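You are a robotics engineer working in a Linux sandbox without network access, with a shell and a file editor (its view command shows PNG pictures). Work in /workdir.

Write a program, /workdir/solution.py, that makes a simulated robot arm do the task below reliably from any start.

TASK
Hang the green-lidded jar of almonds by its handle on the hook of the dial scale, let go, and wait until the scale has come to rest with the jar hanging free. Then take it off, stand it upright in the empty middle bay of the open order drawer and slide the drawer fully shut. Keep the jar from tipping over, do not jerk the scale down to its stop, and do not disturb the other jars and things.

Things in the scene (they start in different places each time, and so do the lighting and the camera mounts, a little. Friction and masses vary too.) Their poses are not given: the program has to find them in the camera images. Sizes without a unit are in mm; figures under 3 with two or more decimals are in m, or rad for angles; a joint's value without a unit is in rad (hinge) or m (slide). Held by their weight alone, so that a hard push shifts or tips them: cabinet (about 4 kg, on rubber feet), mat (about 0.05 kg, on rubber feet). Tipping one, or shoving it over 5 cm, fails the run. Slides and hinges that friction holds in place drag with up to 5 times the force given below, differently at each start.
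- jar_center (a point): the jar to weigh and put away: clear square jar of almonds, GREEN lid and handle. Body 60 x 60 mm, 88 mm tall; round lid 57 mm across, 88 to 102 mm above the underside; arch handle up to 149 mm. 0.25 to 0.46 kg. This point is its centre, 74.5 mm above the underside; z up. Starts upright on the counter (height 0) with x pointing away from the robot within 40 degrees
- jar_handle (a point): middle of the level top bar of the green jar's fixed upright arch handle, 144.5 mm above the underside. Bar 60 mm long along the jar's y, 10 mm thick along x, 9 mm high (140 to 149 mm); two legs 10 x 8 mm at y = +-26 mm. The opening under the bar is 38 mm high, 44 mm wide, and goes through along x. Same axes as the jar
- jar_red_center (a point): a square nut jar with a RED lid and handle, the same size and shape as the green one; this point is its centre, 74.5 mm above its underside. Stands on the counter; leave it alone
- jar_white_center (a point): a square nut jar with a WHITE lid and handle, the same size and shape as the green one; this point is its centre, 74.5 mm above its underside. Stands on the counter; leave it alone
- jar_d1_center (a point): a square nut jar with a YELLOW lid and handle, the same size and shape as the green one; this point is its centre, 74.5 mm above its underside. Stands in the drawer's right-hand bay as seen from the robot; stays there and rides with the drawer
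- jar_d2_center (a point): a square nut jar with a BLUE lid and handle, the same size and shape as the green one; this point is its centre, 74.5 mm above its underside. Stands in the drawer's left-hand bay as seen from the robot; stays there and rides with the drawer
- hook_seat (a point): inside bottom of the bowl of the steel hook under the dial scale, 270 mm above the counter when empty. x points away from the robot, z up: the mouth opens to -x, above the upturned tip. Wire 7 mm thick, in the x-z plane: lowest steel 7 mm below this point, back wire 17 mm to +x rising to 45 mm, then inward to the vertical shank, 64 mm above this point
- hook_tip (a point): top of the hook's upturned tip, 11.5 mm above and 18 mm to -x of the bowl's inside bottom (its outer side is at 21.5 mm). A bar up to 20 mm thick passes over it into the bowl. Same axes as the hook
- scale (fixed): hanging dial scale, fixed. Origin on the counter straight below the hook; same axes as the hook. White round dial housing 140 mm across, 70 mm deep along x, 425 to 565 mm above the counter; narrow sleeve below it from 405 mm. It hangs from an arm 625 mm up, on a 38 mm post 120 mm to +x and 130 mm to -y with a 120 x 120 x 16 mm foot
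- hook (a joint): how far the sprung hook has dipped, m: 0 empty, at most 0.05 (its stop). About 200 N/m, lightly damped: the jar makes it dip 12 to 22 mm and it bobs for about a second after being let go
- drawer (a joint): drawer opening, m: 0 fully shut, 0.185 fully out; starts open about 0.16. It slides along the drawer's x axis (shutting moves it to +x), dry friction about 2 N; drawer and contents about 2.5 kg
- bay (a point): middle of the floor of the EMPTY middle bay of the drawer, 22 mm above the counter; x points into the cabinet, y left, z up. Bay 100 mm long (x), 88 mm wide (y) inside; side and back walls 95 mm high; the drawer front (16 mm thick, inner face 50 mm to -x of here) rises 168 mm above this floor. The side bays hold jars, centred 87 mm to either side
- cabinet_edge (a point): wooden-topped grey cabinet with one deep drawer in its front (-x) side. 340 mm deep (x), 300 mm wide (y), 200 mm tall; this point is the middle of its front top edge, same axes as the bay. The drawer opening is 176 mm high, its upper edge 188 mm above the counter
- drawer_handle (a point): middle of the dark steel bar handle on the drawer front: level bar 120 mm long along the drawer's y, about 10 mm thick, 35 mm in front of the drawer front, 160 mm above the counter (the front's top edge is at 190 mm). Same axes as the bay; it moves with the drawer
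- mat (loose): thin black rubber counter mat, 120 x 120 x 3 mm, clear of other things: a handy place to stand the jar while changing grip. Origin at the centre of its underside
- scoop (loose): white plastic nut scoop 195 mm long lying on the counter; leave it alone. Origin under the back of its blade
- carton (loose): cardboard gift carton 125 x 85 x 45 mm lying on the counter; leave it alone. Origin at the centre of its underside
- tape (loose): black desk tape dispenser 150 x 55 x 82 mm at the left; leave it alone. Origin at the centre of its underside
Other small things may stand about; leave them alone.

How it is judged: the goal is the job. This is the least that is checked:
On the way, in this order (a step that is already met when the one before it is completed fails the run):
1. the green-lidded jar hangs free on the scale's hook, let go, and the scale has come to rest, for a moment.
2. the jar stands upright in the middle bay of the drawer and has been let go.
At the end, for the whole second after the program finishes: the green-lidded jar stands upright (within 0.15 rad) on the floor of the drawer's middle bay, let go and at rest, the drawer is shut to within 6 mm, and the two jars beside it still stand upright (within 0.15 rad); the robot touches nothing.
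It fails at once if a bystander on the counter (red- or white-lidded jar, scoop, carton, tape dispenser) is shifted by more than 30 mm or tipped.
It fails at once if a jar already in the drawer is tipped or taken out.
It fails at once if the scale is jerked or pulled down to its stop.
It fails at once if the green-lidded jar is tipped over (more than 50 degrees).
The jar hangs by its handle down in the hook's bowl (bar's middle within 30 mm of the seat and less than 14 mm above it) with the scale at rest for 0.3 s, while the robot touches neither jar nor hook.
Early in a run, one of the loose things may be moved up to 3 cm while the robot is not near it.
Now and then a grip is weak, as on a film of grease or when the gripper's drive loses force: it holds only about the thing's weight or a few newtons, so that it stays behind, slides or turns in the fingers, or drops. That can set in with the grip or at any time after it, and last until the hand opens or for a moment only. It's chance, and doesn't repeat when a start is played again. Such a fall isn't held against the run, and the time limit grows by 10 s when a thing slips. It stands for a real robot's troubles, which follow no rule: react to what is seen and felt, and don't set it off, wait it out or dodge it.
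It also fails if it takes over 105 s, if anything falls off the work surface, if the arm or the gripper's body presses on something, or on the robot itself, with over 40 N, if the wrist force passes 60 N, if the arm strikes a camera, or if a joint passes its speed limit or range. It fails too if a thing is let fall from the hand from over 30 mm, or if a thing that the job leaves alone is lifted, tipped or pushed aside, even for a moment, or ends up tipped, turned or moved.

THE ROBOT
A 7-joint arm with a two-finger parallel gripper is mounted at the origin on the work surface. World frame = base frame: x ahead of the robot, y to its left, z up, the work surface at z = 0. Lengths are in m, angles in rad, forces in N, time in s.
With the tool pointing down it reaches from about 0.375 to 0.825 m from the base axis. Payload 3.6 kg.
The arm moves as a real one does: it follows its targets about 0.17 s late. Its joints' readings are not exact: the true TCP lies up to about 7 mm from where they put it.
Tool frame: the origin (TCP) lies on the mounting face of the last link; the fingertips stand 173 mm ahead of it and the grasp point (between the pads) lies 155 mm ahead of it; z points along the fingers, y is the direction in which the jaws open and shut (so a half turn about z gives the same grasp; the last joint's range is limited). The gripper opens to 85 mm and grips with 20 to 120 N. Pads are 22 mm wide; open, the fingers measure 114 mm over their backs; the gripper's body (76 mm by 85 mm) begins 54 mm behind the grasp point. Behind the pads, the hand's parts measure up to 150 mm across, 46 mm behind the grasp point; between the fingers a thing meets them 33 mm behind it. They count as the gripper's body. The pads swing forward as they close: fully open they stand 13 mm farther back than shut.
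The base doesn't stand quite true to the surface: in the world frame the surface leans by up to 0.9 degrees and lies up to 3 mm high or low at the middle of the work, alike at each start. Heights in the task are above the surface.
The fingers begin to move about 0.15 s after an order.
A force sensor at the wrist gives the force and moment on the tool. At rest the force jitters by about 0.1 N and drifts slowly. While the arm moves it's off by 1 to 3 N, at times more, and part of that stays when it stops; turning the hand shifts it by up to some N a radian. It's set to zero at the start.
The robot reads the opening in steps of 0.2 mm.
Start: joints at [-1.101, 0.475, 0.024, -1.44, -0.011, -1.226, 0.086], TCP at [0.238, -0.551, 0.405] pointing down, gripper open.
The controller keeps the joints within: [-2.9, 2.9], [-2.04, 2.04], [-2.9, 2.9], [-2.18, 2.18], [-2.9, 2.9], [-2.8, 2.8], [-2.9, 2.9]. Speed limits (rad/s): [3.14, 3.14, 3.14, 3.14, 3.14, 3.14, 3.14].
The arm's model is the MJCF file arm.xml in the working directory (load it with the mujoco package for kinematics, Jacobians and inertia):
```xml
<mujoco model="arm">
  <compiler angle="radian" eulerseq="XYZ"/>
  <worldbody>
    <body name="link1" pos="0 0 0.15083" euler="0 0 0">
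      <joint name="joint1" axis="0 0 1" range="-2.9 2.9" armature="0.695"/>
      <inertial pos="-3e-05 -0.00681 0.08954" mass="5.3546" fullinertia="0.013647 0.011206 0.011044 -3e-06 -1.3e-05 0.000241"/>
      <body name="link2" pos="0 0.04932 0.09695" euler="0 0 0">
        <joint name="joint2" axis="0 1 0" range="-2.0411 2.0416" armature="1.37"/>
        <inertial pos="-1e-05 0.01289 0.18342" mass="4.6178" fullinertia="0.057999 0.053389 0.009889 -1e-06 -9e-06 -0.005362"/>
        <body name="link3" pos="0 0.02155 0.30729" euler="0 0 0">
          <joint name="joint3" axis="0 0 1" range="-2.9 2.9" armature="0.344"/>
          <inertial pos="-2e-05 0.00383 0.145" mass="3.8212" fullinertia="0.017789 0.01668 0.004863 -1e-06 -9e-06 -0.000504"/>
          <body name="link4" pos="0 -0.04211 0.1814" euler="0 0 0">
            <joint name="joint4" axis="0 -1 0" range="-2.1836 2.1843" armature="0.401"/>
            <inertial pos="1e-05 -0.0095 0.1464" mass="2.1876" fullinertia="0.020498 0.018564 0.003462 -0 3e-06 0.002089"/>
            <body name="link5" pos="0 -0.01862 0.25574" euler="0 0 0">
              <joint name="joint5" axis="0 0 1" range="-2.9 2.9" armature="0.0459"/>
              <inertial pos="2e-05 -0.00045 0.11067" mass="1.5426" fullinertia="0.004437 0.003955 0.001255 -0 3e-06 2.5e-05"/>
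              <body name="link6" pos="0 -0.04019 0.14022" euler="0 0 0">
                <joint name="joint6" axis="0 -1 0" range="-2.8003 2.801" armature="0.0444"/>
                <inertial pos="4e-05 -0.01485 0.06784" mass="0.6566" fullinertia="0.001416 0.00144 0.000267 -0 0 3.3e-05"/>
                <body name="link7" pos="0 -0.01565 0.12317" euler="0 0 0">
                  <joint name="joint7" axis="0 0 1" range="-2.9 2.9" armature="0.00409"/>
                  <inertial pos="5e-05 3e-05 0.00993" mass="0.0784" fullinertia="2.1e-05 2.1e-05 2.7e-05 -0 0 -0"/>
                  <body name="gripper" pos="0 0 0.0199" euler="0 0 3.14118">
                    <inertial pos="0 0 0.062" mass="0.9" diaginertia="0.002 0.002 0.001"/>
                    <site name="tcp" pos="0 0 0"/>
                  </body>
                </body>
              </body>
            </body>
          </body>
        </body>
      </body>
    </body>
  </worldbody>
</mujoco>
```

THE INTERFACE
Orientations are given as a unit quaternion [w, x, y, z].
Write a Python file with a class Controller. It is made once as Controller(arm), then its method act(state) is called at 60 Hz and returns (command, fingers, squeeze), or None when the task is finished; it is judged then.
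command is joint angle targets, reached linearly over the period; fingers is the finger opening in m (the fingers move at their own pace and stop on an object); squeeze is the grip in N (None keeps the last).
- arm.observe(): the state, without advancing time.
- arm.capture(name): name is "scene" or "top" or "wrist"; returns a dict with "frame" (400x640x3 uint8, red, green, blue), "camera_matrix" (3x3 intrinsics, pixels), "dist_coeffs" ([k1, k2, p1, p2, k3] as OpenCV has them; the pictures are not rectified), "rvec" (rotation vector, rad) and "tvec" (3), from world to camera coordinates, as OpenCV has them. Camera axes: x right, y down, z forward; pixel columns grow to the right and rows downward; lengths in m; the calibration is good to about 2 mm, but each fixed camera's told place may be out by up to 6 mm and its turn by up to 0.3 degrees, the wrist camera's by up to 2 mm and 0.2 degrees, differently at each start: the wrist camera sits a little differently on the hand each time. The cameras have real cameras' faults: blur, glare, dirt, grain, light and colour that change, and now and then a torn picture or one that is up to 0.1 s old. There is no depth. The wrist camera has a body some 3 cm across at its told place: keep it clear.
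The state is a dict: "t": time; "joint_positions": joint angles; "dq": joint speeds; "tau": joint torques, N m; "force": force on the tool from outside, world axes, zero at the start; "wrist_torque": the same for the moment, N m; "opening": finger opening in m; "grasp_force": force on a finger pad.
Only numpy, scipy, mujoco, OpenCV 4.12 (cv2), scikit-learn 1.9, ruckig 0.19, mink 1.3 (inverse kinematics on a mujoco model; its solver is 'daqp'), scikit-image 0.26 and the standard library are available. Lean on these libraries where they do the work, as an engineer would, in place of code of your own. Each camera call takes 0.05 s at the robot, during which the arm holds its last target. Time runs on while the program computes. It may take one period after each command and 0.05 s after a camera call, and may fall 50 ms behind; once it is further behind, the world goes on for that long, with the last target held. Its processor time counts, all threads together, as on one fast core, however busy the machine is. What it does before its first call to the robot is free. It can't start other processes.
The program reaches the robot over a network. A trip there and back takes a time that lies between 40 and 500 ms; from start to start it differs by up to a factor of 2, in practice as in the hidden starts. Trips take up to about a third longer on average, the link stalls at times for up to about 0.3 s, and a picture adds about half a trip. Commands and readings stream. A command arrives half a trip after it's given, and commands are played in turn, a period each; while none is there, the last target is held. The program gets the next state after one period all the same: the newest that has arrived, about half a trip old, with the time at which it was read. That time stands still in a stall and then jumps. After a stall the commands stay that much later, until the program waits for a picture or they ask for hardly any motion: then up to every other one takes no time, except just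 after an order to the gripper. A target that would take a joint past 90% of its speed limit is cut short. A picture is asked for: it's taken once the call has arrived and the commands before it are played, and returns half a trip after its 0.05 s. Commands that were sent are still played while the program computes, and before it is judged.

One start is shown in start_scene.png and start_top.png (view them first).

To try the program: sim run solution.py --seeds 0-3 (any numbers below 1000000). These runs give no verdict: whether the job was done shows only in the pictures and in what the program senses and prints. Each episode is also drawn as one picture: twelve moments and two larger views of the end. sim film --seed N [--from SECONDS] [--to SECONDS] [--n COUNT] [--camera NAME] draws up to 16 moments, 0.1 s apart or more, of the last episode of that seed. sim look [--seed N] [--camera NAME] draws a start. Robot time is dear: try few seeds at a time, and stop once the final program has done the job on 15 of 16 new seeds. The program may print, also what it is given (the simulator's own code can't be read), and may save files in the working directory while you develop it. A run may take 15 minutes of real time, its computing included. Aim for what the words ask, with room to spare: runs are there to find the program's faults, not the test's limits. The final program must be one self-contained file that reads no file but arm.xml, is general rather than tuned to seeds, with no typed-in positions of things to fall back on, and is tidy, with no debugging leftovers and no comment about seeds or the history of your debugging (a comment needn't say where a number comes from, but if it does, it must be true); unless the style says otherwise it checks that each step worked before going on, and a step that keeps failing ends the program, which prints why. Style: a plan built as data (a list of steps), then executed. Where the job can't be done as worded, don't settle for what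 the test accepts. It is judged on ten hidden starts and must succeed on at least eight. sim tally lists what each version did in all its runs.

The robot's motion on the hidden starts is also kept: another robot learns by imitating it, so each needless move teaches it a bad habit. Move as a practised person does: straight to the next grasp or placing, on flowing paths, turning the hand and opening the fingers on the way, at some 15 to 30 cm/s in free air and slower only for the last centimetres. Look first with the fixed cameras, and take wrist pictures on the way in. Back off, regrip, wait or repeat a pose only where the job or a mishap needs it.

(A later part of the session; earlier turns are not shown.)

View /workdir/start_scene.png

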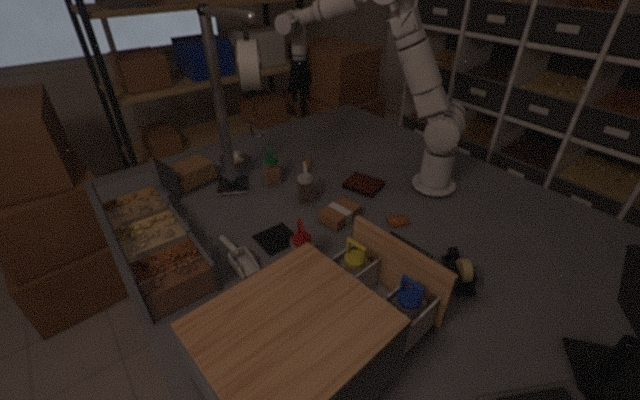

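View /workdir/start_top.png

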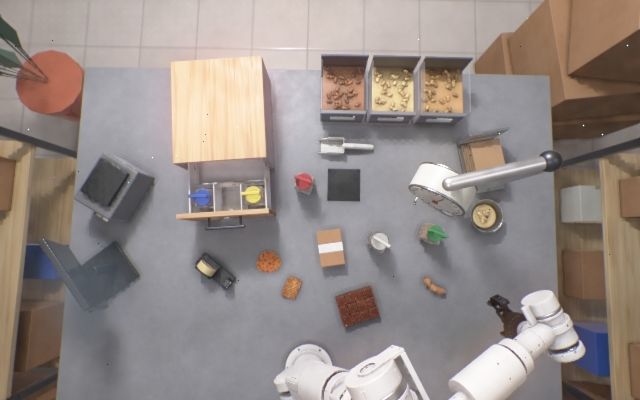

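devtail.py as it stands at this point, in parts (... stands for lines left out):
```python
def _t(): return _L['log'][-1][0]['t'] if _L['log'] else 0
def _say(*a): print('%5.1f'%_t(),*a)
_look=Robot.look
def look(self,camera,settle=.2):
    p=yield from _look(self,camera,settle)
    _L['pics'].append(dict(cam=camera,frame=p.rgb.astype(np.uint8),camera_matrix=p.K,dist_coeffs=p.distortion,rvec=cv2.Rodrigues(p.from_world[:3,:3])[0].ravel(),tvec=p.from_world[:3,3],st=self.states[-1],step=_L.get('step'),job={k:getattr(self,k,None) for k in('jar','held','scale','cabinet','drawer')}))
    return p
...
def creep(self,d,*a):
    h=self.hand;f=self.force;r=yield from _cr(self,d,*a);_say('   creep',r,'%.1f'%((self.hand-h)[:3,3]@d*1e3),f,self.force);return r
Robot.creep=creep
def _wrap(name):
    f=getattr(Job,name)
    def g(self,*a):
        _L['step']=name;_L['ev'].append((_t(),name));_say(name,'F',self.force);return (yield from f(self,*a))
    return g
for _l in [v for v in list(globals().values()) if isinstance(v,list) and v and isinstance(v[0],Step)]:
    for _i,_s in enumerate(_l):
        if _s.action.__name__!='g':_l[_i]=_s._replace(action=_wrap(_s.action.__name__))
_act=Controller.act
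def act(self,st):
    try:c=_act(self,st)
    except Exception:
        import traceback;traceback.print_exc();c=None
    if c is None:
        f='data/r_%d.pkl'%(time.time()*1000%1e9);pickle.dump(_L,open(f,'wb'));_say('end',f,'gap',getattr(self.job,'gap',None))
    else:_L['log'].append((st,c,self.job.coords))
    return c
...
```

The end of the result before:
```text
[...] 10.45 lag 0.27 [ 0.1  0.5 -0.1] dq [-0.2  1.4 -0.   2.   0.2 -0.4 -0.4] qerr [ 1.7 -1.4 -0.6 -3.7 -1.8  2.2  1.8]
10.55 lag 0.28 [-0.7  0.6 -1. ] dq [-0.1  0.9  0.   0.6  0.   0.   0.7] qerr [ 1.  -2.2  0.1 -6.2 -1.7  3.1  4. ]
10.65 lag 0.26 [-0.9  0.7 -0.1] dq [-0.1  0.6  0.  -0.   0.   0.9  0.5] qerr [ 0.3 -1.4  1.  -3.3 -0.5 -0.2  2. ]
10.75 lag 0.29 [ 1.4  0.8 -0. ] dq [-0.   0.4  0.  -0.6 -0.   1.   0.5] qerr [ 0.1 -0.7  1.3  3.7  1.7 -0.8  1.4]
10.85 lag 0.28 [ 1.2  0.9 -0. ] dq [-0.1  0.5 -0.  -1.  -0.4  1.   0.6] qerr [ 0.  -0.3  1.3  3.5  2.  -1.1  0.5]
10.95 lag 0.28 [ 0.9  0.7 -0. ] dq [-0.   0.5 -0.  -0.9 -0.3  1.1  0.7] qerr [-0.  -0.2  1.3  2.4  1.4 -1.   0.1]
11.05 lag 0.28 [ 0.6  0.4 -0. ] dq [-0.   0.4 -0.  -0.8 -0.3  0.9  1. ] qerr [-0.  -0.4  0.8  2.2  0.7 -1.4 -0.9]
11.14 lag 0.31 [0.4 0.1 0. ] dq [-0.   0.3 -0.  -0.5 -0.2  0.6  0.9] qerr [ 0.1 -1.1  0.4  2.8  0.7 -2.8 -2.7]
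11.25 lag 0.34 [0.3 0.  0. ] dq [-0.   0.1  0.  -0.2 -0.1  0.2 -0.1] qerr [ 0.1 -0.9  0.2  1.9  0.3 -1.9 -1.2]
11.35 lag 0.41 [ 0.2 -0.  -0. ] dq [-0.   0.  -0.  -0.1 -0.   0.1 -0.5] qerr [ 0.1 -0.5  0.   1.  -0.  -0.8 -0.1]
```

```bash
cd /workdir; sim film --seed 2 --from 21.9 --to 25.8 --n 16 --camera wrist
```

View /workdir/pics/part_2_2.png

```text
picture: /workdir/pics/part_2_2.png
```

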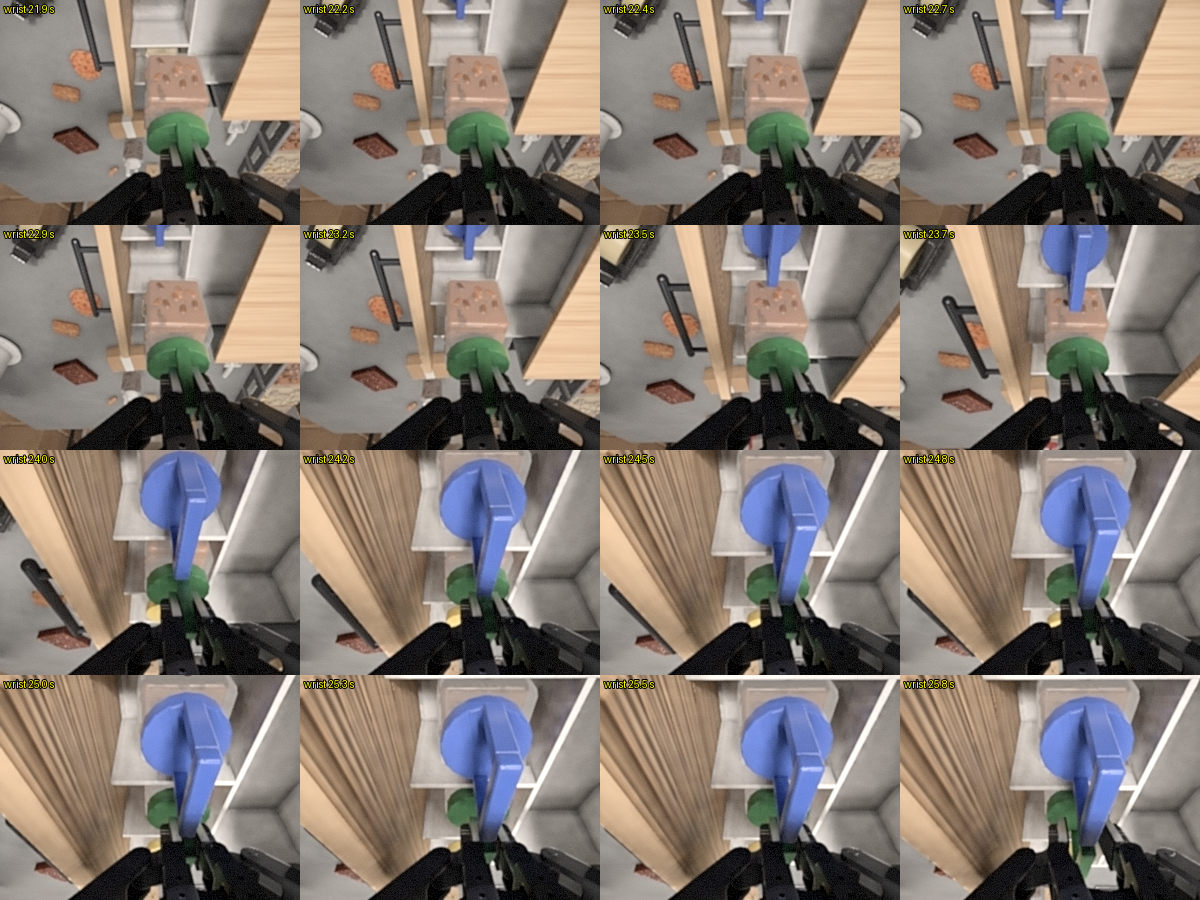

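```bash
cd /workdir; python - <<'E'
s=open('solution.py').read()
a=s.index("# ---------------------------------------------------------------- the robot's basic actions")
s=s[:a]+'''# ---------------------------------------------------------------- the robot's basic actions

class Robot:
    """Actions are generators that yield one command per period."""

    def __init__(self, arm):
        self.arm = arm
        self.kinematics = Kinematics()
        self.states = deque(maxlen=6)
        self.q = self.coords = None  # as last commanded
        self.home = None
        self.fingers = 0.085
        self.held = None  # the jar's pose in the hand's frame

    def sense(self, state):
        self.states.append(state)
        if self.q is None:
            self.q = np.array(state["joint_positions"])
            self.home = self.kinematics.hand(self.q)
            self.coords = to_coords(self.home)

    @property
    def hand(self):
        return to_poses(self.coords[None])[0]

    @property
    def felt_hand(self):
        return self.kinematics.hand(self.states[-1]["joint_positions"])

    @property
    def force(self):
        return np.mean([state["force"] for state in self.states], axis=0)

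    @property
    def opening(self):
        return self.states[-1]["opening"]

    def command(self, coords=None):
        if coords is not None:
            self.coords, self.q = coords, self.kinematics.solve(to_poses(coords[None])[0], self.q)
        return self.q, self.fingers, SQUEEZE

    def wait(self, seconds):
        for _ in range(round(seconds * RATE)):
            yield self.command()

    def settle(self):
        """Wait for the lagging arm to arrive."""
        for _ in range(RATE):
            if distance(self.felt_hand, self.hand) < 0.003 and np.abs(self.states[-1]["dq"]).max() < 0.1:
                return
            yield self.command()

    def move(self, *legs, bump=BUMP):
        """Follow the legs; stop if the jar is lost, and back off from a bump."""
        path, before = timed(self.coords, legs), self.force
        for tick, coords in enumerate(path):
            yield self.command(coords)
            if self.held is not None and self.opening < EMPTY:
                for later in timed(np.array([tick]), [(np.array([[tick + 8]]), RATE)])[BLEND_TICKS // 2:, 0]:
                    yield self.command(path[min(round(later), len(path) - 1)])
                raise Lost("the jar slipped out of the fingers")
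            if np.linalg.norm(self.force - before) > bump:
                for earlier in path[max(0, tick - 36):tick][::-2]:
                    yield self.command(earlier)
                raise Failure("the hand bumped into something")

    def creep(self, direction, reach, resistance):
        """Creep along the direction until that is resisted with the given force. Returns whether it was."""
        for coords in timed(self.coords, [(pose(reach * direction) @ self.hand, CREEP)]):
            yield self.command(coords)
            if -self.force @ direction > resistance:
                return True
        yield from self.wait(0.3)
        return -self.force @ direction > resistance

    def set_fingers(self, opening):
        """Open or close the fingers, and wait until they have arrived or hold something."""
        self.fingers = opening
        for _ in range(2 * RATE):
            yield self.command()
            gripping = opening == SHUT and all(state["grasp_force"] > 0.25 * SQUEEZE for state in self.states)
            if gripping or abs(self.opening - opening) < 0.002:
                return

    def look(self, camera):
        yield from self.settle()
        picture = Picture(self.arm.capture(camera))
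        self.sense(self.arm.observe())
        return picture

    def inspect(self, reading, camera="wrist"):
        """Take a picture and make a reading of it; a picture that makes no sense is taken once more."""
        try:
            return reading((yield from self.look(camera)))
        except Unseen:
            return reading((yield from self.look(camera)))


# ---------------------------------------------------------------- the job

class Place(Enum):
    """Where the jar is."""
    UNKNOWN, STANDING, LYING, HELD, HELD_CROOKED, ON_HOOK, IN_BAY = range(7)


def raised(jar, height, twist, grip=GRIP):
    """The gripping hand's pose with the jar raised, and twisted over the first 8 cm on the way."""
    return jar @ pose(height * EZ, twist * min(1, height / 0.08) * EZ) @ grip


class Job(Robot):
    def __init__(self, arm):
        super().__init__(arm)
        self.jar = self.scale = self.cabinet = self.drawer = None  # the jar as last seen out of the hand
        self.stand = None  # where the jar first stood: a free spot to put it down for a new grip
        self.place, self.weighed = Place.STANDING, False
        self.way_out = [], np.zeros(3)  # legs that lead clear of the present place, and the direction to go on in
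        self.empty_force = self.dip = None

    # ---- paths

    def travel(self, goal, arrive=(0, 0, 0), then=()):
        """Leave the present place and flow on, around the obstacles, to the goal."""
        legs, leave = self.way_out
        self.kinematics.arrange(self.held, scale=self.scale, hook=self.scale, cabinet=self.cabinet, drawer=self.drawer)
        curve = self.kinematics.route(self.q, legs[-1][0] if legs else self.hand, goal, leave, np.array(arrive))
        self.way_out = [], np.zeros(3)
        yield from self.move(*legs, (curve, FAST), *then)

    def room_along(self, *hands):
        """The empty hand's least clearance, the hook's bowl aside, on straight lines through the poses."""
        self.kinematics.arrange(None, scale=self.scale, hook=pose(-EZ), cabinet=self.cabinet, drawer=self.drawer)
        stops = [to_coords(hand) for hand in hands]
        lead_in = np.linspace(self.coords, stops[0], 12)
        path = np.vstack([lead_in] + [np.linspace(a, b, 4) for a, b in itertools.pairwise(stops)])
        return min(list(self.kinematics.clearances(path, self.q))[len(lead_in):])

    def way_up(self, jars):
        """Of the ways to stand over the jar, and to twist while lifting it, the roomiest with the least turning."""
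        def merit(choice):
            jar, twist = choice
            room = self.room_along(raised(jar, 0.16, twist), raised(jar, 0.08, twist), jar @ GRIP)
            return room - 0.01 * abs(twist) - 0.003 * abs(to_coords(jar @ GRIP)[3] - self.coords[3])

        towards_base = [(jar, twist * np.sign(jar[:2, 0] @ jar[:2, 3])) for jar in jars for twist in (0, 0.35, 0.7)]
        return max(towards_base, key=merit)

    def holding_at(self, frame, part, levelling):
        """The hand's pose that holds the jar square to the frame with its part at the origin.

        The hand leans further over by up to the levelling angle to make up for a jar that has turned in it."""
        turned = relative(frame, self.hand @ self.held)[0, 0] < 0
        askew = self.grip_error()[1]
        askew -= np.clip(askew, -0.02, levelling)
        return frame @ pose(rotvec=turned * np.pi * EZ) @ pose(-part, askew * EX) @ np.linalg.inv(self.held) \\
            if not askew else frame @ pose(rotvec=turned * np.pi * EZ) @ pose(rotvec=askew * EX) @ pose(-part) @ np.linalg.inv(self.held)

    def at_hook(self, x, z):
        """The hand's pose with the bar at x and z from the seat. On the post's side the wrist is swung away from it."""
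        on_post_side = relative(self.scale, self.hand @ self.held)[0, 0] < 0
        spare = (-0.003 if on_post_side else 0.001) * (z > 0)  # between the fingertips and the passing hook
        return self.holding_at(self.scale @ pose(SEAT + (x, spare, z), -0.18 * on_post_side * EZ), BAR, 0.3)

    # ---- looking at the jar and gripping it

    def free_jar(self, wrist, guess, sway=0.002):
        return fit_free_jar(wrist, self.felt_hand, self.opening, guess, sway)

    def held_jar(self, wrist):
        require(self.opening > EMPTY, "the jar slipped out of the fingers", Lost)
        hand = self.felt_hand
        self.held = relative(hand, fit_held_jar(wrist, hand @ self.held))

    def grip_error(self):
        """How far the gripped corner has slid from its proper place, and how far the jar has turned about it."""
        error = GRIP @ self.held
        return np.linalg.norm(apply(error, GRIP[:3, 3]) - GRIP[:3, 3]), np.arctan2(error[2, 1], error[2, 2])

    def require_grip(self, most_turned):
        slid, turned = self.grip_error()
        require(slid < 0.016 and abs(turned) < most_turned, "the jar has slipped in the fingers", Crooked)

    def hangs(self, jar):
        offset = apply(relative(self.scale, jar), BAR) - SEAT
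        return np.hypot(*offset[:2]) < 0.02 and -0.032 < offset[2] < -0.005

    def pinch(self):
        self.empty_force = self.force
        off = relative(self.jar @ GRIP, self.felt_hand)
        yield from self.set_fingers(SHUT)
        require(0.006 < self.opening < 0.014, "the fingers did not close on the handle", Lost)
        roll = Rotation.from_matrix(off[:3, :3]).as_rotvec()[1]
        self.held = np.linalg.inv(GRIP @ pose(off[:3, 3] * (1, 0, 1), roll * EY))  # the pads square and centre the handle
        self.place = Place.HELD

    def touch_down(self, reach, opening):
        """Lower the jar until something carries it, and let go."""
        require((yield from self.creep(-EZ, reach, self.force[2] + 2.2)), "the jar did not meet the surface under it")
        self.jar, self.held = self.felt_hand @ self.held, None
        yield from self.set_fingers(opening)

    # ---- the steps

    def survey(self):
        def layout(top):
            return find_jar(top), find_scale(top), *find_cabinet(top)

        self.jar, self.scale, self.cabinet, self.drawer = yield from self.inspect(layout, "top")

    def pick_up(self):
        self.jar, twist = self.way_up([self.jar, self.jar @ HALF_TURN])
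        self.fingers = WIDE
        yield from self.travel(raised(self.jar, 0.055, twist), arrive=-0.03 * EZ)
        self.jar = yield from self.inspect(lambda wrist: self.free_jar(wrist, self.jar))
        legs = (raised(self.jar, 0.035, twist), NEAR), (self.jar @ GRIP, 0.08)
        for _ in range(3):  # look once more before closing: the jar may have been moved meanwhile
            yield from self.move(*legs)
            self.way_out = [(raised(self.jar, 0.055, twist), NEAR)], 0.03 * EZ
            self.jar = yield from self.inspect(lambda wrist: self.free_jar(wrist, self.jar))
            if distance(self.jar @ GRIP, self.hand) < 0.004:
                break
            legs = [(self.jar @ GRIP, SLOW)]
        else:
            raise Failure("the jar does not keep still")
        if self.stand is None:
            self.stand = self.jar
        yield from self.pinch()
        jar = self.hand @ np.linalg.inv(GRIP)
        lift = [(raised(jar, height, twist), speed) for height, speed in [(0.01, SLOW), (0.08, 0.2), (0.135, 0.2)]]
        self.way_out = lift, 0.045 * EZ

    def hang(self):
        def hook_and_jar(wrist):
            self.held_jar(wrist)
            return fit_hook(wrist, self.scale)

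        turned_before = self.grip_error()[1]
        yield from self.travel(self.at_hook(-0.085, 0.035), arrive=0.02 * self.scale[:3, 0])
        scale = yield from self.inspect(hook_and_jar)
        top_camera_error = pose((scale - self.scale)[:3, 3])
        self.scale, self.cabinet, self.drawer = scale, top_camera_error @ self.cabinet, top_camera_error @ self.drawer
        self.require_grip(0.3)
        require(self.grip_error()[1] - turned_before < 0.17, "the jar has turned in the fingers")
        carrying = self.force
        weight = np.clip((self.empty_force - carrying)[2], 3.0, 4.1)
        self.dip = weight / SPRING
        before, over, seated = self.at_hook(-0.05, THREAD_HEIGHT), self.at_hook(0, THREAD_HEIGHT), self.at_hook(0, -self.dip)
        require(self.room_along(before, over, seated) > 0.003, "the hand has no room at the hook", Crooked)
        self.way_out = [(before, SLOW)], 0.02 * EZ
        yield from self.move((before, NEAR), (over, 0.08), (seated, SLOW))
        self.way_out = [(over, SLOW), (before, SLOW)], 0.02 * EZ
        yield from self.settle()
        yield from self.wait(0.1)
        require((self.force - carrying)[2] > 0.35 * weight, "the hook did not take the jar's weight")
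        self.place = Place.ON_HOOK

    def weigh(self):
        if self.held is not None:
            self.jar, self.held = self.hand @ self.held, None
            for self.fingers in np.linspace(0.009, 0.012, 45):  # slackening slowly, the pads brake any swing
                yield self.command()
        yield from self.set_fingers(AJAR)
        self.way_out = [(self.hand @ pose(-0.06 * EZ), NEAR)], -0.06 * self.scale[:3, 0]
        seen = deque(maxlen=3)
        for pause in (0.2, 0, 0.15) * 4:
            yield from self.wait(pause)
            seen.append((yield from self.inspect(lambda wrist: self.free_jar(wrist, self.jar, 0.1))))
            require(self.hangs(seen[-1]), "the jar does not hang in the hook's bowl", Lost)
            heights = [apply(jar, BAR)[2] for jar in seen]
            if len(seen) == seen.maxlen and np.ptp(heights) < 0.0012:
                self.jar, self.weighed = mean_pose(seen), True
                return
        raise Failure("the scale does not come to rest")

    def take_off(self):
        bar = apply(self.jar, BAR)
        self.dip = self.scale[2, 3] + SEAT[2] - bar[2]
        self.fingers = 0.04
        yield from self.move((pose(bar, yaw_of(self.jar) * EZ) @ pose(-BAR) @ GRIP, SLOW))
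        yield from self.settle()
        yield from self.pinch()
        self.place = Place.ON_HOOK
        yield from self.move((self.at_hook(0, THREAD_HEIGHT), 0.08))
        try:
            yield from self.inspect(self.held_jar)
            self.require_grip(0.12)
        except (Crooked, Unseen) as problem:
            yield from self.move((self.at_hook(0, -self.dip), SLOW))
            yield from self.settle()
            raise Failure(problem) from None
        self.place = Place.HELD
        self.way_out = [(self.at_hook(0, THREAD_HEIGHT), SLOW), (self.at_hook(-0.055, THREAD_HEIGHT), 0.1)], \\
            0.04 * (EZ - self.scale[:3, 0])

    def stow(self):
        def bay_and_jar(wrist):
            self.held_jar(wrist)
            return fit_drawer(wrist, self.drawer, self.cabinet)

        def in_bay(height):  # a little to the back, which leaves the knuckles room behind the drawer's front
            return self.holding_at(self.drawer @ pose((0.007, 0, height + BODY[2])), BODY, 0.06)

        yield from self.travel(in_bay(0.22))
        self.drawer, self.cabinet = yield from self.inspect(bay_and_jar)
        self.require_grip(0.15)
        self.way_out = [(in_bay(0.22), NEAR)], np.zeros(3)
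        lowest_corner = 0.03 * max(0, self.grip_error()[1] - 0.06)
        yield from self.move((in_bay(0.19), NEAR), (in_bay(BAY_WALL + 0.015), 0.18), (in_bay(BAY_WALL - 0.008), 0.05),
                             (in_bay(BAY_FLOOR + 0.02), 0.15), (in_bay(BAY_FLOOR + lowest_corner + 0.002), SLOW))
        yield from self.touch_down(0.014, NARROW)
        self.place = Place.IN_BAY
        self.way_out = [(pose(0.07 * EZ) @ self.hand, NEAR)], 0.03 * EZ

    def shut_drawer(self):
        turned = relative(self.drawer, self.hand)[1, 0] < 0
        attitude = pose(rotvec=-0.2 * EY) @ pose(rotvec=turned * np.pi * EZ) @ leaning(0.15)
        stroke = relative(self.drawer, self.cabinet)[0, 3] + BAY_WHEN_SHUT
        inward = self.drawer[:3, 0]

        def pushing(travelled):  # with the back of a fingertip on the middle of the handle
            return self.drawer @ pose(DRAWER_HANDLE + (travelled - 0.019, 0, 0.002)) @ attitude

        yield from self.travel(pushing(-0.03), arrive=-0.04 * EZ, close_after=0.8)
        self.way_out = [(pushing(-0.03), NEAR)], np.zeros(3)
        yield from self.move((pushing(0.008), SLOW), (pushing(stroke - 0.025), 0.15), (pushing(stroke - 0.006), SLOW), bump=25)
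        stopped = yield from self.creep(inward, 0.022, min(-self.force @ inward, 11) + 6)
        self.gap = (pushing(stroke) - self.felt_hand)[:3, 3] @ inward
        yield from self.move((pushing(stroke - 0.03), NEAR), (pose(0.04 * EZ) @ pushing(stroke - 0.06), NEAR), bump=np.inf)
        require(stopped and self.gap < 0.006, "the drawer did not shut")

    # ---- steps after a mishap

    def set_down(self):
        spot, twist = self.way_up([self.stand, self.stand @ HALF_TURN])
        askew = max(0, self.grip_error()[1] - 0.15)
        grip = pose(rotvec=askew * EX) @ np.linalg.inv(self.held)
        descent = [(raised(spot, height, twist, grip), speed)
                   for height, speed in [(0.08, 0.2), (0.03, NEAR), (0.006 + 0.03 * askew, SLOW)]]
        yield from self.travel(raised(spot, 0.135, twist, grip), arrive=-0.045 * EZ, then=descent)
        yield from self.touch_down(0.025, WIDE)
        self.jar, self.place = spot, Place.STANDING
        self.way_out = [], 0.03 * EZ

    def search(self):
        self.held = None
        in_drawer = distance(self.hand, self.drawer @ pose(BAR)) < 0.09
        yield from self.set_fingers(NARROW if in_drawer else AJAR)
        yield from self.wait(0.5)
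        under_scale = distance(self.hand, self.scale @ pose(SEAT)) < 0.09
        if under_scale:
            hanging = self.scale @ pose(SEAT - 0.017 * EZ, (relative(self.scale, self.hand)[1, 0] < 0) * np.pi * EZ) @ pose(-BAR)
            with suppress(Unseen):
                self.jar = self.free_jar((yield from self.look("wrist")), hanging, 0.1)
                if self.hangs(self.jar):
                    self.place = Place.ON_HOOK
                    return
            self.way_out = [(self.hand @ pose(-0.04 * EZ), NEAR)], -0.08 * self.scale[:3, 0]
        else:
            self.way_out = [(pose(max(0, 0.23 - self.coords[2]) * EZ) @ self.hand, NEAR)], 0.02 * EZ
        lid = None
        for camera in ("wrist", "top", "scene"):
            with suppress(Unseen):
                lid = find_green((yield from self.look(camera)))
                break
        if lid is None:
            yield from self.travel(self.home)
            lid = yield from self.inspect(find_green, "top")
        self.fingers = WIDE
        views = [pose(lid * (1, 1, 0) + height * EZ, heading * EZ) @ leaning(tilt) @ pose(-0.03 * EX) for height in (0.2, 0.24)
                 for heading in self.coords[3] - np.pi / 2 + np.arange(8) * np.pi / 4 for tilt in (0.1, 0.4)]
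        yield from self.travel(max(views, key=lambda view: self.room_along(view, view) - 0.004 * self.turning(view)))
        self.jar = yield from self.inspect(lambda wrist: fit_fallen_jar(wrist, self.felt_hand, self.opening, self.stand[2, 3]))
        in_drawer = relative(self.drawer, self.jar)[:3, 3]
        if abs(in_drawer[0]) < 0.05 and abs(in_drawer[1]) < 0.044:
            require(tilt_of(self.jar) < 0.1, "the jar has fallen askew into the drawer")
            self.place = Place.IN_BAY
        else:
            self.place = Place.STANDING if tilt_of(self.jar) < 0.5 else Place.LYING

    def turning(self, hand):
        return np.abs(to_coords(hand) - self.coords)[3:].sum()

    def stand_up(self):
        raise Failure("todo")


class Step(NamedTuple):
    name: str
    action: Callable


SURVEY = Step("survey the counter", Job.survey)
PICK_UP = Step("pick up the jar", Job.pick_up)
HANG = Step("hang the jar on the hook", Job.hang)
WEIGH = Step("let go and wait for the scale to rest", Job.weigh)
TAKE_OFF = Step("take the jar off the hook", Job.take_off)
STOW = Step("stand the jar in the bay", Job.stow)
SHUT_DRAWER = Step("shut the drawer", Job.shut_drawer)
SEARCH = Step("find the jar again", Job.search)
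SET_DOWN = Step("put the jar down for a new grip", Job.set_down)
STAND_UP = Step("stand the fallen jar up", Job.stand_up)

PLAN = [SURVEY, PICK_UP, HANG, WEIGH, TAKE_OFF, STOW, SHUT_DRAWER]
STEPS_TO_HOLD = {Place.STANDING: [PICK_UP], Place.LYING: [STAND_UP, PICK_UP], Place.HELD: [],
                 Place.HELD_CROOKED: [SET_DOWN, PICK_UP], Place.ON_HOOK: [WEIGH, TAKE_OFF]}


def replan(job):
    """The steps that remain, from where the jar is now."""
    if job.jar is None:
        return list(PLAN)
    if job.place is Place.UNKNOWN:
        return [SEARCH]
    if job.place is Place.IN_BAY:
        return [SHUT_DRAWER]
    weighing = [] if job.weighed or job.place is Place.ON_HOOK else [HANG, WEIGH, TAKE_OFF]
    return STEPS_TO_HOLD[job.place] + weighing + [STOW, SHUT_DRAWER]


class Controller:
    def __init__(self, arm):
        self.job = Job(arm)
        self.commands = self.execute(list(PLAN))

    def act(self, state):
        self.job.sense(state)
        return next(self.commands, None)

    def execute(self, steps):
        job, failures = self.job, Counter()
        while steps:
            step = steps.pop(0)
            try:
                yield from step.action(job)
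                if step is SEARCH:
                    steps = replan(job)
            except Failure as problem:
                print(f"Could not {step.name}: {problem}.")
                failures[step] += 1
                if failures[step] == MAX_TRIES:
                    print(f"Giving up after {MAX_TRIES} tries.")
                    return
                if isinstance(problem, Lost) or (isinstance(problem, Unseen) and step in (PICK_UP, WEIGH)):
                    job.place = Place.UNKNOWN
                elif isinstance(problem, Crooked) or (isinstance(problem, Unseen) and failures[step] > 1 and job.place is Place.HELD):
                    job.place = Place.HELD_CROOKED
                steps = replan(job)
        print("The jar has been weighed and put away, and the drawer is shut.")
'''
open('solution.py','w').write(s)
from ed import edit
edit([
('''class Dropped(Failure):
    """The jar has left the fingers."""
''','''class Unseen(Failure):
    """A picture does not show what it should."""


class Lost(Failure):
    """The jar is neither in the fingers nor where it should be."""
'''),
("from typing import","from contextlib import suppress\nfrom enum import Enum\nfrom typing import"),
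("def yaw_of(T):",'''def distance(a, b):
    return np.linalg.norm((a - b)[:3, 3])


def mean_pose(poses):
    poses = np.array(poses)
    return pose(poses[:, :3, 3].mean(0), Rotation.from_matrix(poses[:, :3, :3]).mean().as_rotvec())


def leaning(angle):
    """The hand pointing down with its jaws along x, leaning over to +y by the angle, its camera on the low side."""
    return pose(rotvec=-angle * EX) @ pose(rotvec=np.pi / 2 * EZ) @ FLIP


def yaw_of(T):'''),
("FLIP = np.diag([1.0, -1.0, -1.0, 1.0])\n",""),
("EX, EY, EZ = np.eye(3)\n","EX, EY, EZ = np.eye(3)\nFLIP = np.diag([1.0, -1.0, -1.0, 1.0])\n"),
("pose((0, 0.032, 0.137), np.radians(-32) * EX) @ pose(rotvec=np.pi / 2 * EZ) @ FLIP","pose((0, 0.032, 0.137)) @ leaning(np.radians(32))"),
("LID = np.array([0, 0, 0.095])\n","LID = np.array([0, 0, 0.095])\nBODY = np.array([0, 0, 0.044])\n"),
("BAY_FLOOR = 0.022\n","BAY_FLOOR, BAY_WALL = 0.022, 0.117\n"),
("SQUEEZE = 80.0\n","EMPTY = 0.004  # an opening below which the fingers hold nothing\nSQUEEZE = 80.0\n"),
("[(0.03, 0), (0.03, 0.002)]","[(0.03, 0.001), (0.03, 0.0045)]"),
("""pose(-part, askew * EX) @ np.linalg.inv(self.held) \\
            if not askew else frame @ pose(rotvec=turned * np.pi * EZ) @ ""","")," "][:-1]+[
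("""def travel(self, goal, arrive=(0, 0, 0), then=()):""","""def travel(self, goal, arrive=(0, 0, 0), then=()):"""),
("""        yield from self.travel(pushing(-0.03), arrive=-0.04 * EZ, close_after=0.8)
        self.way_out = [(pushing(-0.03), NEAR)], np.zeros(3)
        yield from self.move((pushing(0.008), SLOW), (pushing(stroke - 0.025), 0.15), (pushing(stroke - 0.006), SLOW), bump=25)
""","""        push = (pushing(0.008), SLOW), (pushing(stroke - 0.025), 0.15), (pushing(stroke - 0.006), SLOW)
        for tick, command in enumerate(self.travel(pushing(-0.025), arrive=-0.04 * EZ, then=push, bump=25)):
            if tick == RATE:  # clear of the jar by now
                self.fingers = SHUT
            yield command
"""),
("def travel(self, goal, arrive=(0, 0, 0), then=()):","def travel(self, goal, arrive=(0, 0, 0), then=(), bump=BUMP):"),
("(curve, FAST), *then)","(curve, FAST), *then, bump=bump)"),
("""                for later in timed(np.array([tick]), [(np.array([[tick + 8]]), RATE)])[BLEND_TICKS // 2:, 0]:
                    yield self.command(path[min(round(later), len(path) - 1)])
""","""                step = coords - path[max(0, tick - 1)]
                for share in np.linspace(1, 0, 12):
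                    yield self.command(self.coords + share * step)
"""),
("def fit_held_jar(",'''def find_green(picture):
    """Roughly where the lid is, whether the jar stands or lies."""
    tint = picture.tint("green", 3.0)
    lid = picture.spots(tint, 0.06, 1)[0]
    u, v = np.rint(picture.project(lid)).astype(int).clip(0, (639, 399))
    require(tint[v, u] > 0.1, "the green lid is not to be seen", Unseen)
    return lid


def fit_fallen_jar(wrist, hand, opening, counter):
    """The pose of a jar that may stand or lie any way round on a counter of the given height."""
    seen = wrist.project(find_green(wrist))
    outline = green_outline(wrist, wrist.on_level(seen, 0.06)[0])
    middle = np.array([0, 0, 0.115])
    postures = [(pose(), middle[2]), (pose(rotvec=np.pi / 2 * EX), 0.03), (pose(rotvec=np.pi / 2 * EY), 0.03)]
    guesses = []
    for posture, height in postures:
        centre = wrist.on_level(outline.mean(0), counter + height)[0]
        poses = [pose(centre, yaw * EZ) @ posture @ pose(-middle) for yaw in np.arange(24) * np.pi / 12]
        guesses += sorted(poses, key=lambda T: np.abs(wrist.distance_outside(GREEN_PARTS, T, outline)).mean())[:3]
    fits = []
    for guess in guesses:
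        with suppress(Unseen):
            fits.append(fit_free_jar(wrist, hand, opening, guess, 0.002))
    require(fits, "the jar's pose cannot be made out", Unseen)
    return min(fits, key=lambda T: np.minimum(np.abs(wrist.distance_outside(GREEN_PARTS, T, outline)), 8).mean())


def fit_held_jar('''),
("""    spread = np.array([0.03, 0.03, 0.03, sway, sway, 0.3])

    def moved(x):
        return guess @ pose(LID) @ pose(*np.split(x * spread, 2)) @ pose(-LID)
""","""    spread = np.array([0.03, 0.03, 0.03, sway, sway, 0.3])
    lid = pose(apply(guess, LID))

    def moved(x):
        return lid @ pose(*np.split(x * spread, 2)) @ relative(lid, guess)
"""),
])
import re
s=open('solution.py').read()
a=s.index('# ---------------------------------------------------------------- seeing');b=s.index('# ---------------------------------------------------------------- arm model')
m=s[a:b]
m=re.sub(r'(require\((?:[^\n]|\n {12}")*?")\)\n',r'\1, Unseen)\n',m).replace('raise Failure(','raise Unseen(')
open('solution.py','w').write(s[:a]+m+s[b:])
s=open('devtail.py').read()
s=s.replace("def look(self,camera,settle=.2):","def look(self,camera):").replace("_look(self,camera,settle)","_look(self,camera)")
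a=s.index('def _wrap');b=s.index('_act=')
s=s[:a]+'''def _wrap(name):
    f=getattr(Job,name)
    def g(self,*a):
        _L['step']=name;_L['ev'].append((_t(),name));_say(name,'F',self.force);return (yield from f(self,*a))
    return g
_new={v:v._replace(action=_wrap(v.action.__name__)) for v in list(globals().values()) if isinstance(v,Step)}
for _k,_v in list(globals().items()):
    if isinstance(_v,Step) and _v in _new:globals()[_k]=_new[_v]
for _l in [PLAN,*STEPS_TO_HOLD.values()]:_l[:]=[_new[x] for x in _l]
_ff=fit_fallen_jar
def fit_fallen_jar(*a):
    T=_ff(*a);_say('   fallen',T[:3,3]*1e3,'axis',T[:3,2]*10,'bar',T[:3,1]*10);return T
'''+s[b:]
s=s.replace("_say('end',f,'gap',getattr(self.job,'gap',None))","_say('end',f,'gap',getattr(self.job,'gap',None),'dips',[round(b[0]['t'],1) for a,b in zip(_L['log'],_L['log'][1:]) if a[0]['grasp_force']>=70>b[0]['grasp_force'] and b[1][1]==0])")
open('devtail.py','w').write(s)
E
grep -n "Unseen" solution.py | head -30; sh mk.sh; sim run dev.py --seeds 0-3
```

```text
35:class Unseen(Failure):
215:        require(len(points), "nothing of the colour looked for is in view", Unseen)
280:    raise Unseen("the scale is not to be seen")
287:    require(score > 0.1, "the green-lidded jar is not to be seen", Unseen)
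301:    raise Unseen("the drawer is not to be seen")
311:    require(score > 0.2, "the hook is not to be seen", Unseen)
319:    require(score > 0.15, "the bay is not to be seen", Unseen)
338:    require(blob.any(), "the green lid is not where it should be", Unseen)
377:        require(len(outline) > 40, "too little of the green lid shows", Unseen)
383:    require(agreement > 0.35, "the green lid's outline does not fit", Unseen)
386:    require(agreement > 0.6, "the green lid's edges do not fit", Unseen)
395:    require(tint[v, u] > 0.1, "the green lid is not to be seen", Unseen)
412:        with suppress(Unseen):
414:    require(fits, "the jar's pose cannot be made out", Unseen)
426:            "the jar is not to be seen in the fingers", Unseen)
673:        except Unseen:
864:        except (Crooked, Unseen) as problem:
931:            with suppress(Unseen):
941:            with suppress(Unseen):
1022:                if isinstance(problem, Lost) or (isinstance(problem, Unseen) and step in (PICK_UP, WEIGH)):
1024:                elif isinstance(problem, Crooked) or (isinstance(problem, Unseen) and failures[step] > 1 and job.place is Place.HELD):
seed 0: ran (35.04 s, 1.33 s of it while the program computed)
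  peaks (forces smoothed over 0.04 s; joint_speed as a share of its limit): {'wrist_N': 31.22, 'joint_speed': 0.3}
  printed:
      0.0 survey F [0. 0. 0.]
      0.0 pick_up F [-0.5 -0.2 -0.1]
      4.2    free [ -2.4  11.2 -61.5] [-0.   0.   2.6]
      5.8    free [1.1 0.4 0.8] [-0.   0.  -0.3]
      7.0 hang F [-0.7 -0.9  4. ]
     10.6    held [ 1.1 -0.6 -0.5] [-1.9  0.  -0. ] 0.58 open 8.5 F [ 0.7 -0.5 -2.3]
     10.6    hook [-1.5  5.6 -5.5] 0.36
     13.3 weigh F [-0.7 -1.  -0.8]
     14.9    free [ 1.1 -1.8 -4.1] [-3.2  0.6  0.4] seat [  0.3   1.4 -18.6]
     14.9    free [ 1.2 -1.9 -4.2] [-2.3  1.1  0.4] seat [  0.2   1.5 -18.7]
     15.7    free [ 1.5 -2.1 -4.4] [-0.1  1.9  0.3] seat [ -0.    1.8 -18.9]
     15.7 take_off F [ 0.  -0.7  0.5]
     18.4    held [ 0.6 -1.7 -3. ] [-1.1  0.   0. ] 0.61 open 8.5 F [ 0.3 -0.8 -2.1]
     18.4 stow F [ 0.3 -0.8 -2.1]
     22.9    held [ 1.7 -3.1 -3.3] [0.3 0.  0. ] 0.54 open 8.5 F [ 0.1  0.  -2.5]
     22.9    drawer [-15.8  -4.1   1. ] [0.  0.  0.9] 0.39 open [114.6   0.    0. ]
     26.7    creep True 10.3 [-0.2 -0.3 -2.7] [-0.5 -0.5  0.4]
     27.2 shut_drawer F [-1.4 -1.5  6.5]
     32.5    creep True 13.3 [-3.1 -1.   2.1] [-9.3 -1.9  4.8]
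    The jar has been weighed and put away, and the drawer is shut.
     33.6 end data/r_216334246.pkl gap -0.0013782320408737179 dips []
seed 1: ran (32.74 s, 1.32 s of it while the program computed)
  peaks (forces smoothed over 0.04 s; joint_speed as a share of its limit): {'wrist_N': 35.6, 'joint_speed': 0.27}
  printed:
      0.0 survey F [0. 0. 0.]
      0.0 pick_up F [-0.3 -0.1 -0.1]
      2.2    free [-12.9  -0.1 -68.5] [-0.1 -0.  -5.1]
      3.8    free [-25.6  -1.8   1.1] [-0.   0.1 -0.8]
      5.1    free [0.7 1.2 0.3] [0.  0.  0.7]
      6.3 hang F [-1.9 -0.1  0.9]
      8.6    held [-0.9  0.5 -1.3] [-2.1  0.  -0. ] 0.52 open 8.5 F [-1.2 -0.1 -4.1]
      8.6    hook [11.   2.5 -4.5] 0.42
     11.5 weigh F [-1.2 -0.8 -1.9]
     13.1    free [-1.1  1.1 -4.5] [-4.  -0.1  0.8] seat [  0.   -0.4 -21.7]
     13.1    free [-0.9 -0.1 -4.9] [-2.8  0.1  0.6] seat [ -0.1   0.8 -22.1]
     13.9    free [-1.2  1.6 -3.9] [-0.5  0.6  0.6] seat [  0.   -0.9 -21. ]
     13.9 take_off F [-1.  -0.2 -0.3]
     16.5    held [-1.7  0.2 -2.6] [-3.5  0.   0. ] 0.51 open 8.3 F [-1.3 -0.2 -3.7]
     16.5 stow F [-1.3 -0.2 -3.7]
     20.8    held [-1.1 -0.9 -3. ] [-3.4  0.   0. ] 0.55 open 8.3 F [-0.5 -0.4 -3.9]
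     20.8    drawer [6.5 0.8 3.5] [0.  0.  0.6] 0.40 open [102.2   0.    0. ]
     24.6    creep True 10.9 [-0.5 -0.2 -4. ] [-0.8 -0.5 -1. ]
     25.0 shut_drawer F [1.1 0.7 6.4]
     30.2    creep True 12.7 [-6.2 -2.8  7.8] [-12.7  -5.4  12.1]
    The jar has been weighed and put away, and the drawer is shut.
     31.3 end data/r_216336178.pkl gap -0.0012602269207171776 dips [15.6]
seed 2: ran (31.47 s, 0.94 s of it while the program computed)
  peaks (forces smoothed over 0.04 s; joint_speed as a share of its limit): {'wrist_N': 23.21, 'joint_speed': 0.3}
  printed:
      0.0 survey F [0. 0. 0.]
      0.0 pick_up F [-0.1 -0.1 -0.1]
      3.9    free [  2.8  11.8 -65.9] [-0.  -0.   1.6]
      5.3    free [ 0.3 -1.5  1. ] [0.  0.  0.1]
      6.3 hang F [-0.5  0.9  2.2]
      8.8    held [ 0.6 -2.6  0.1] [ 1.2  0.  -0. ] 0.36 open 8.5 F [-0.8 -1.2 -3.6]
      8.8    hook [-4.5  6.9 -7.8] 0.31
     11.3 weigh F [-0.7  0.5 -1.2]
     12.8    free [ 0.9 -1.6 -4.9] [-3.1 -0.4  0.1] seat [  0.3   0.5 -21.1]
     12.8    free [ 0.9 -1.  -3.9] [1.4 0.  0.2] seat [  0.3   1.1 -20.2]
     13.3    free [ 0.8 -1.5 -4.9] [-3.7 -0.3  0.1] seat [  0.3   0.5 -21.1]
     13.3 take_off F [-0.7 -0.2  0. ]
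     15.7    held [ 1.5 -1.5 -1.8] [-2.2  0.   0. ] 0.41 open 8.5 F [-0.7  0.1 -3.3]
     15.7 stow F [-0.7  0.1 -3.3]
     20.0    held [ 0.9 -2.6 -2.6] [-3.  0.  0.] 0.40 open 8.5 F [-0.8  0.2 -3.7]
     20.0    drawer [-10.   -9.4   4. ] [0.  0.  0.3] 0.45 open [111.6   0.    0. ]
     23.6    creep True 10.5 [-0.6 -0.3 -4.1] [-1.   0.  -1.6]
     24.0 shut_drawer F [-1.   0.1 -0.3]
     29.0    creep True 10.3 [-4.4  0.1  2.3] [-10.3   1.9   4.7]
    The jar has been weighed and put away, and the drawer is shut.
     30.1 end data/r_216329228.pkl gap 0.000361433489532891 dips []
seed 3: ran (31.17 s, 1.18 s of it while the program computed)
  peaks (forces smoothed over 0.04 s; joint_speed as a share of its limit): {'wrist_N': 31.58, 'joint_speed': 0.29}
  printed:
      0.0 survey F [0. 0. 0.]
      0.0 pick_up F [-0.4 -0.3 -0.1]
      2.1    free [-20.2 -15.4 -69.7] [-0.1 -0.1 -2.7]
      3.8    free [1.  1.  1.5] [-0.   0.   0.8]
      4.9 hang F [-0.8 -0.6  2.7]
      7.2    held [1.1 0.2 0. ] [-1.4  0.   0. ] 0.66 open 8.6 F [-0.1 -0.2 -4.9]
      7.2    hook [-3.5  0.9 -3.8] 0.49
     10.0 weigh F [-0.5 -0.8 -2.1]
     11.5    free [ 1.4 -1.9 -8.4] [-6.1  0.4  1. ] seat [  0.2   2.  -28.8]
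     11.5    free [ 1.4 -0.9 -7.8] [-4.5  0.3  0.7] seat [ -0.1   0.9 -28.2]
     12.3    free [ 1.2  0.2 -7.5] [-1.9  0.9  0.7] seat [ -0.   -0.1 -27.9]
     12.3 take_off F [-0.6 -0.5 -0.4]
     15.0    held [ 0.6 -1.1 -2. ] [-2.3  0.  -0. ] 0.65 open 8.5 F [-0.6 -0.6 -4.3]
     15.0 stow F [-0.6 -0.6 -4.3]
     19.2    held [ 1.5 -2.2 -2.9] [-2.1  0.  -0. ] 0.57 open 8.5 F [-0.6 -0.4 -4.6]
     19.2    drawer [10.3  4.1  2.5] [0.  0.  0.4] 0.39 open [101.3  -0.    0. ]
     23.2    creep True 13.8 [-0.3 -0.3 -4.5] [-0.7 -0.4 -2.2]
     23.6 shut_drawer F [1.  0.6 0.5]
     28.6    creep True 11.3 [-7.2 -2.1  5.5] [-13.3  -3.9   9.2]
    The jar has been weighed and put away, and the drawer is shut.
     29.7 end data/r_216329985.pkl gap 0.0013003993314317658 dips []
seed 0 drawn, picture: /workdir/pics/film_30_0.png
seed 1 drawn, picture: /workdir/pics/film_30_1.png
seed 2 drawn, picture: /workdir/pics/film_30_2.png
seed 3 drawn, picture: /workdir/pics/film_30_3.png
4 run
```

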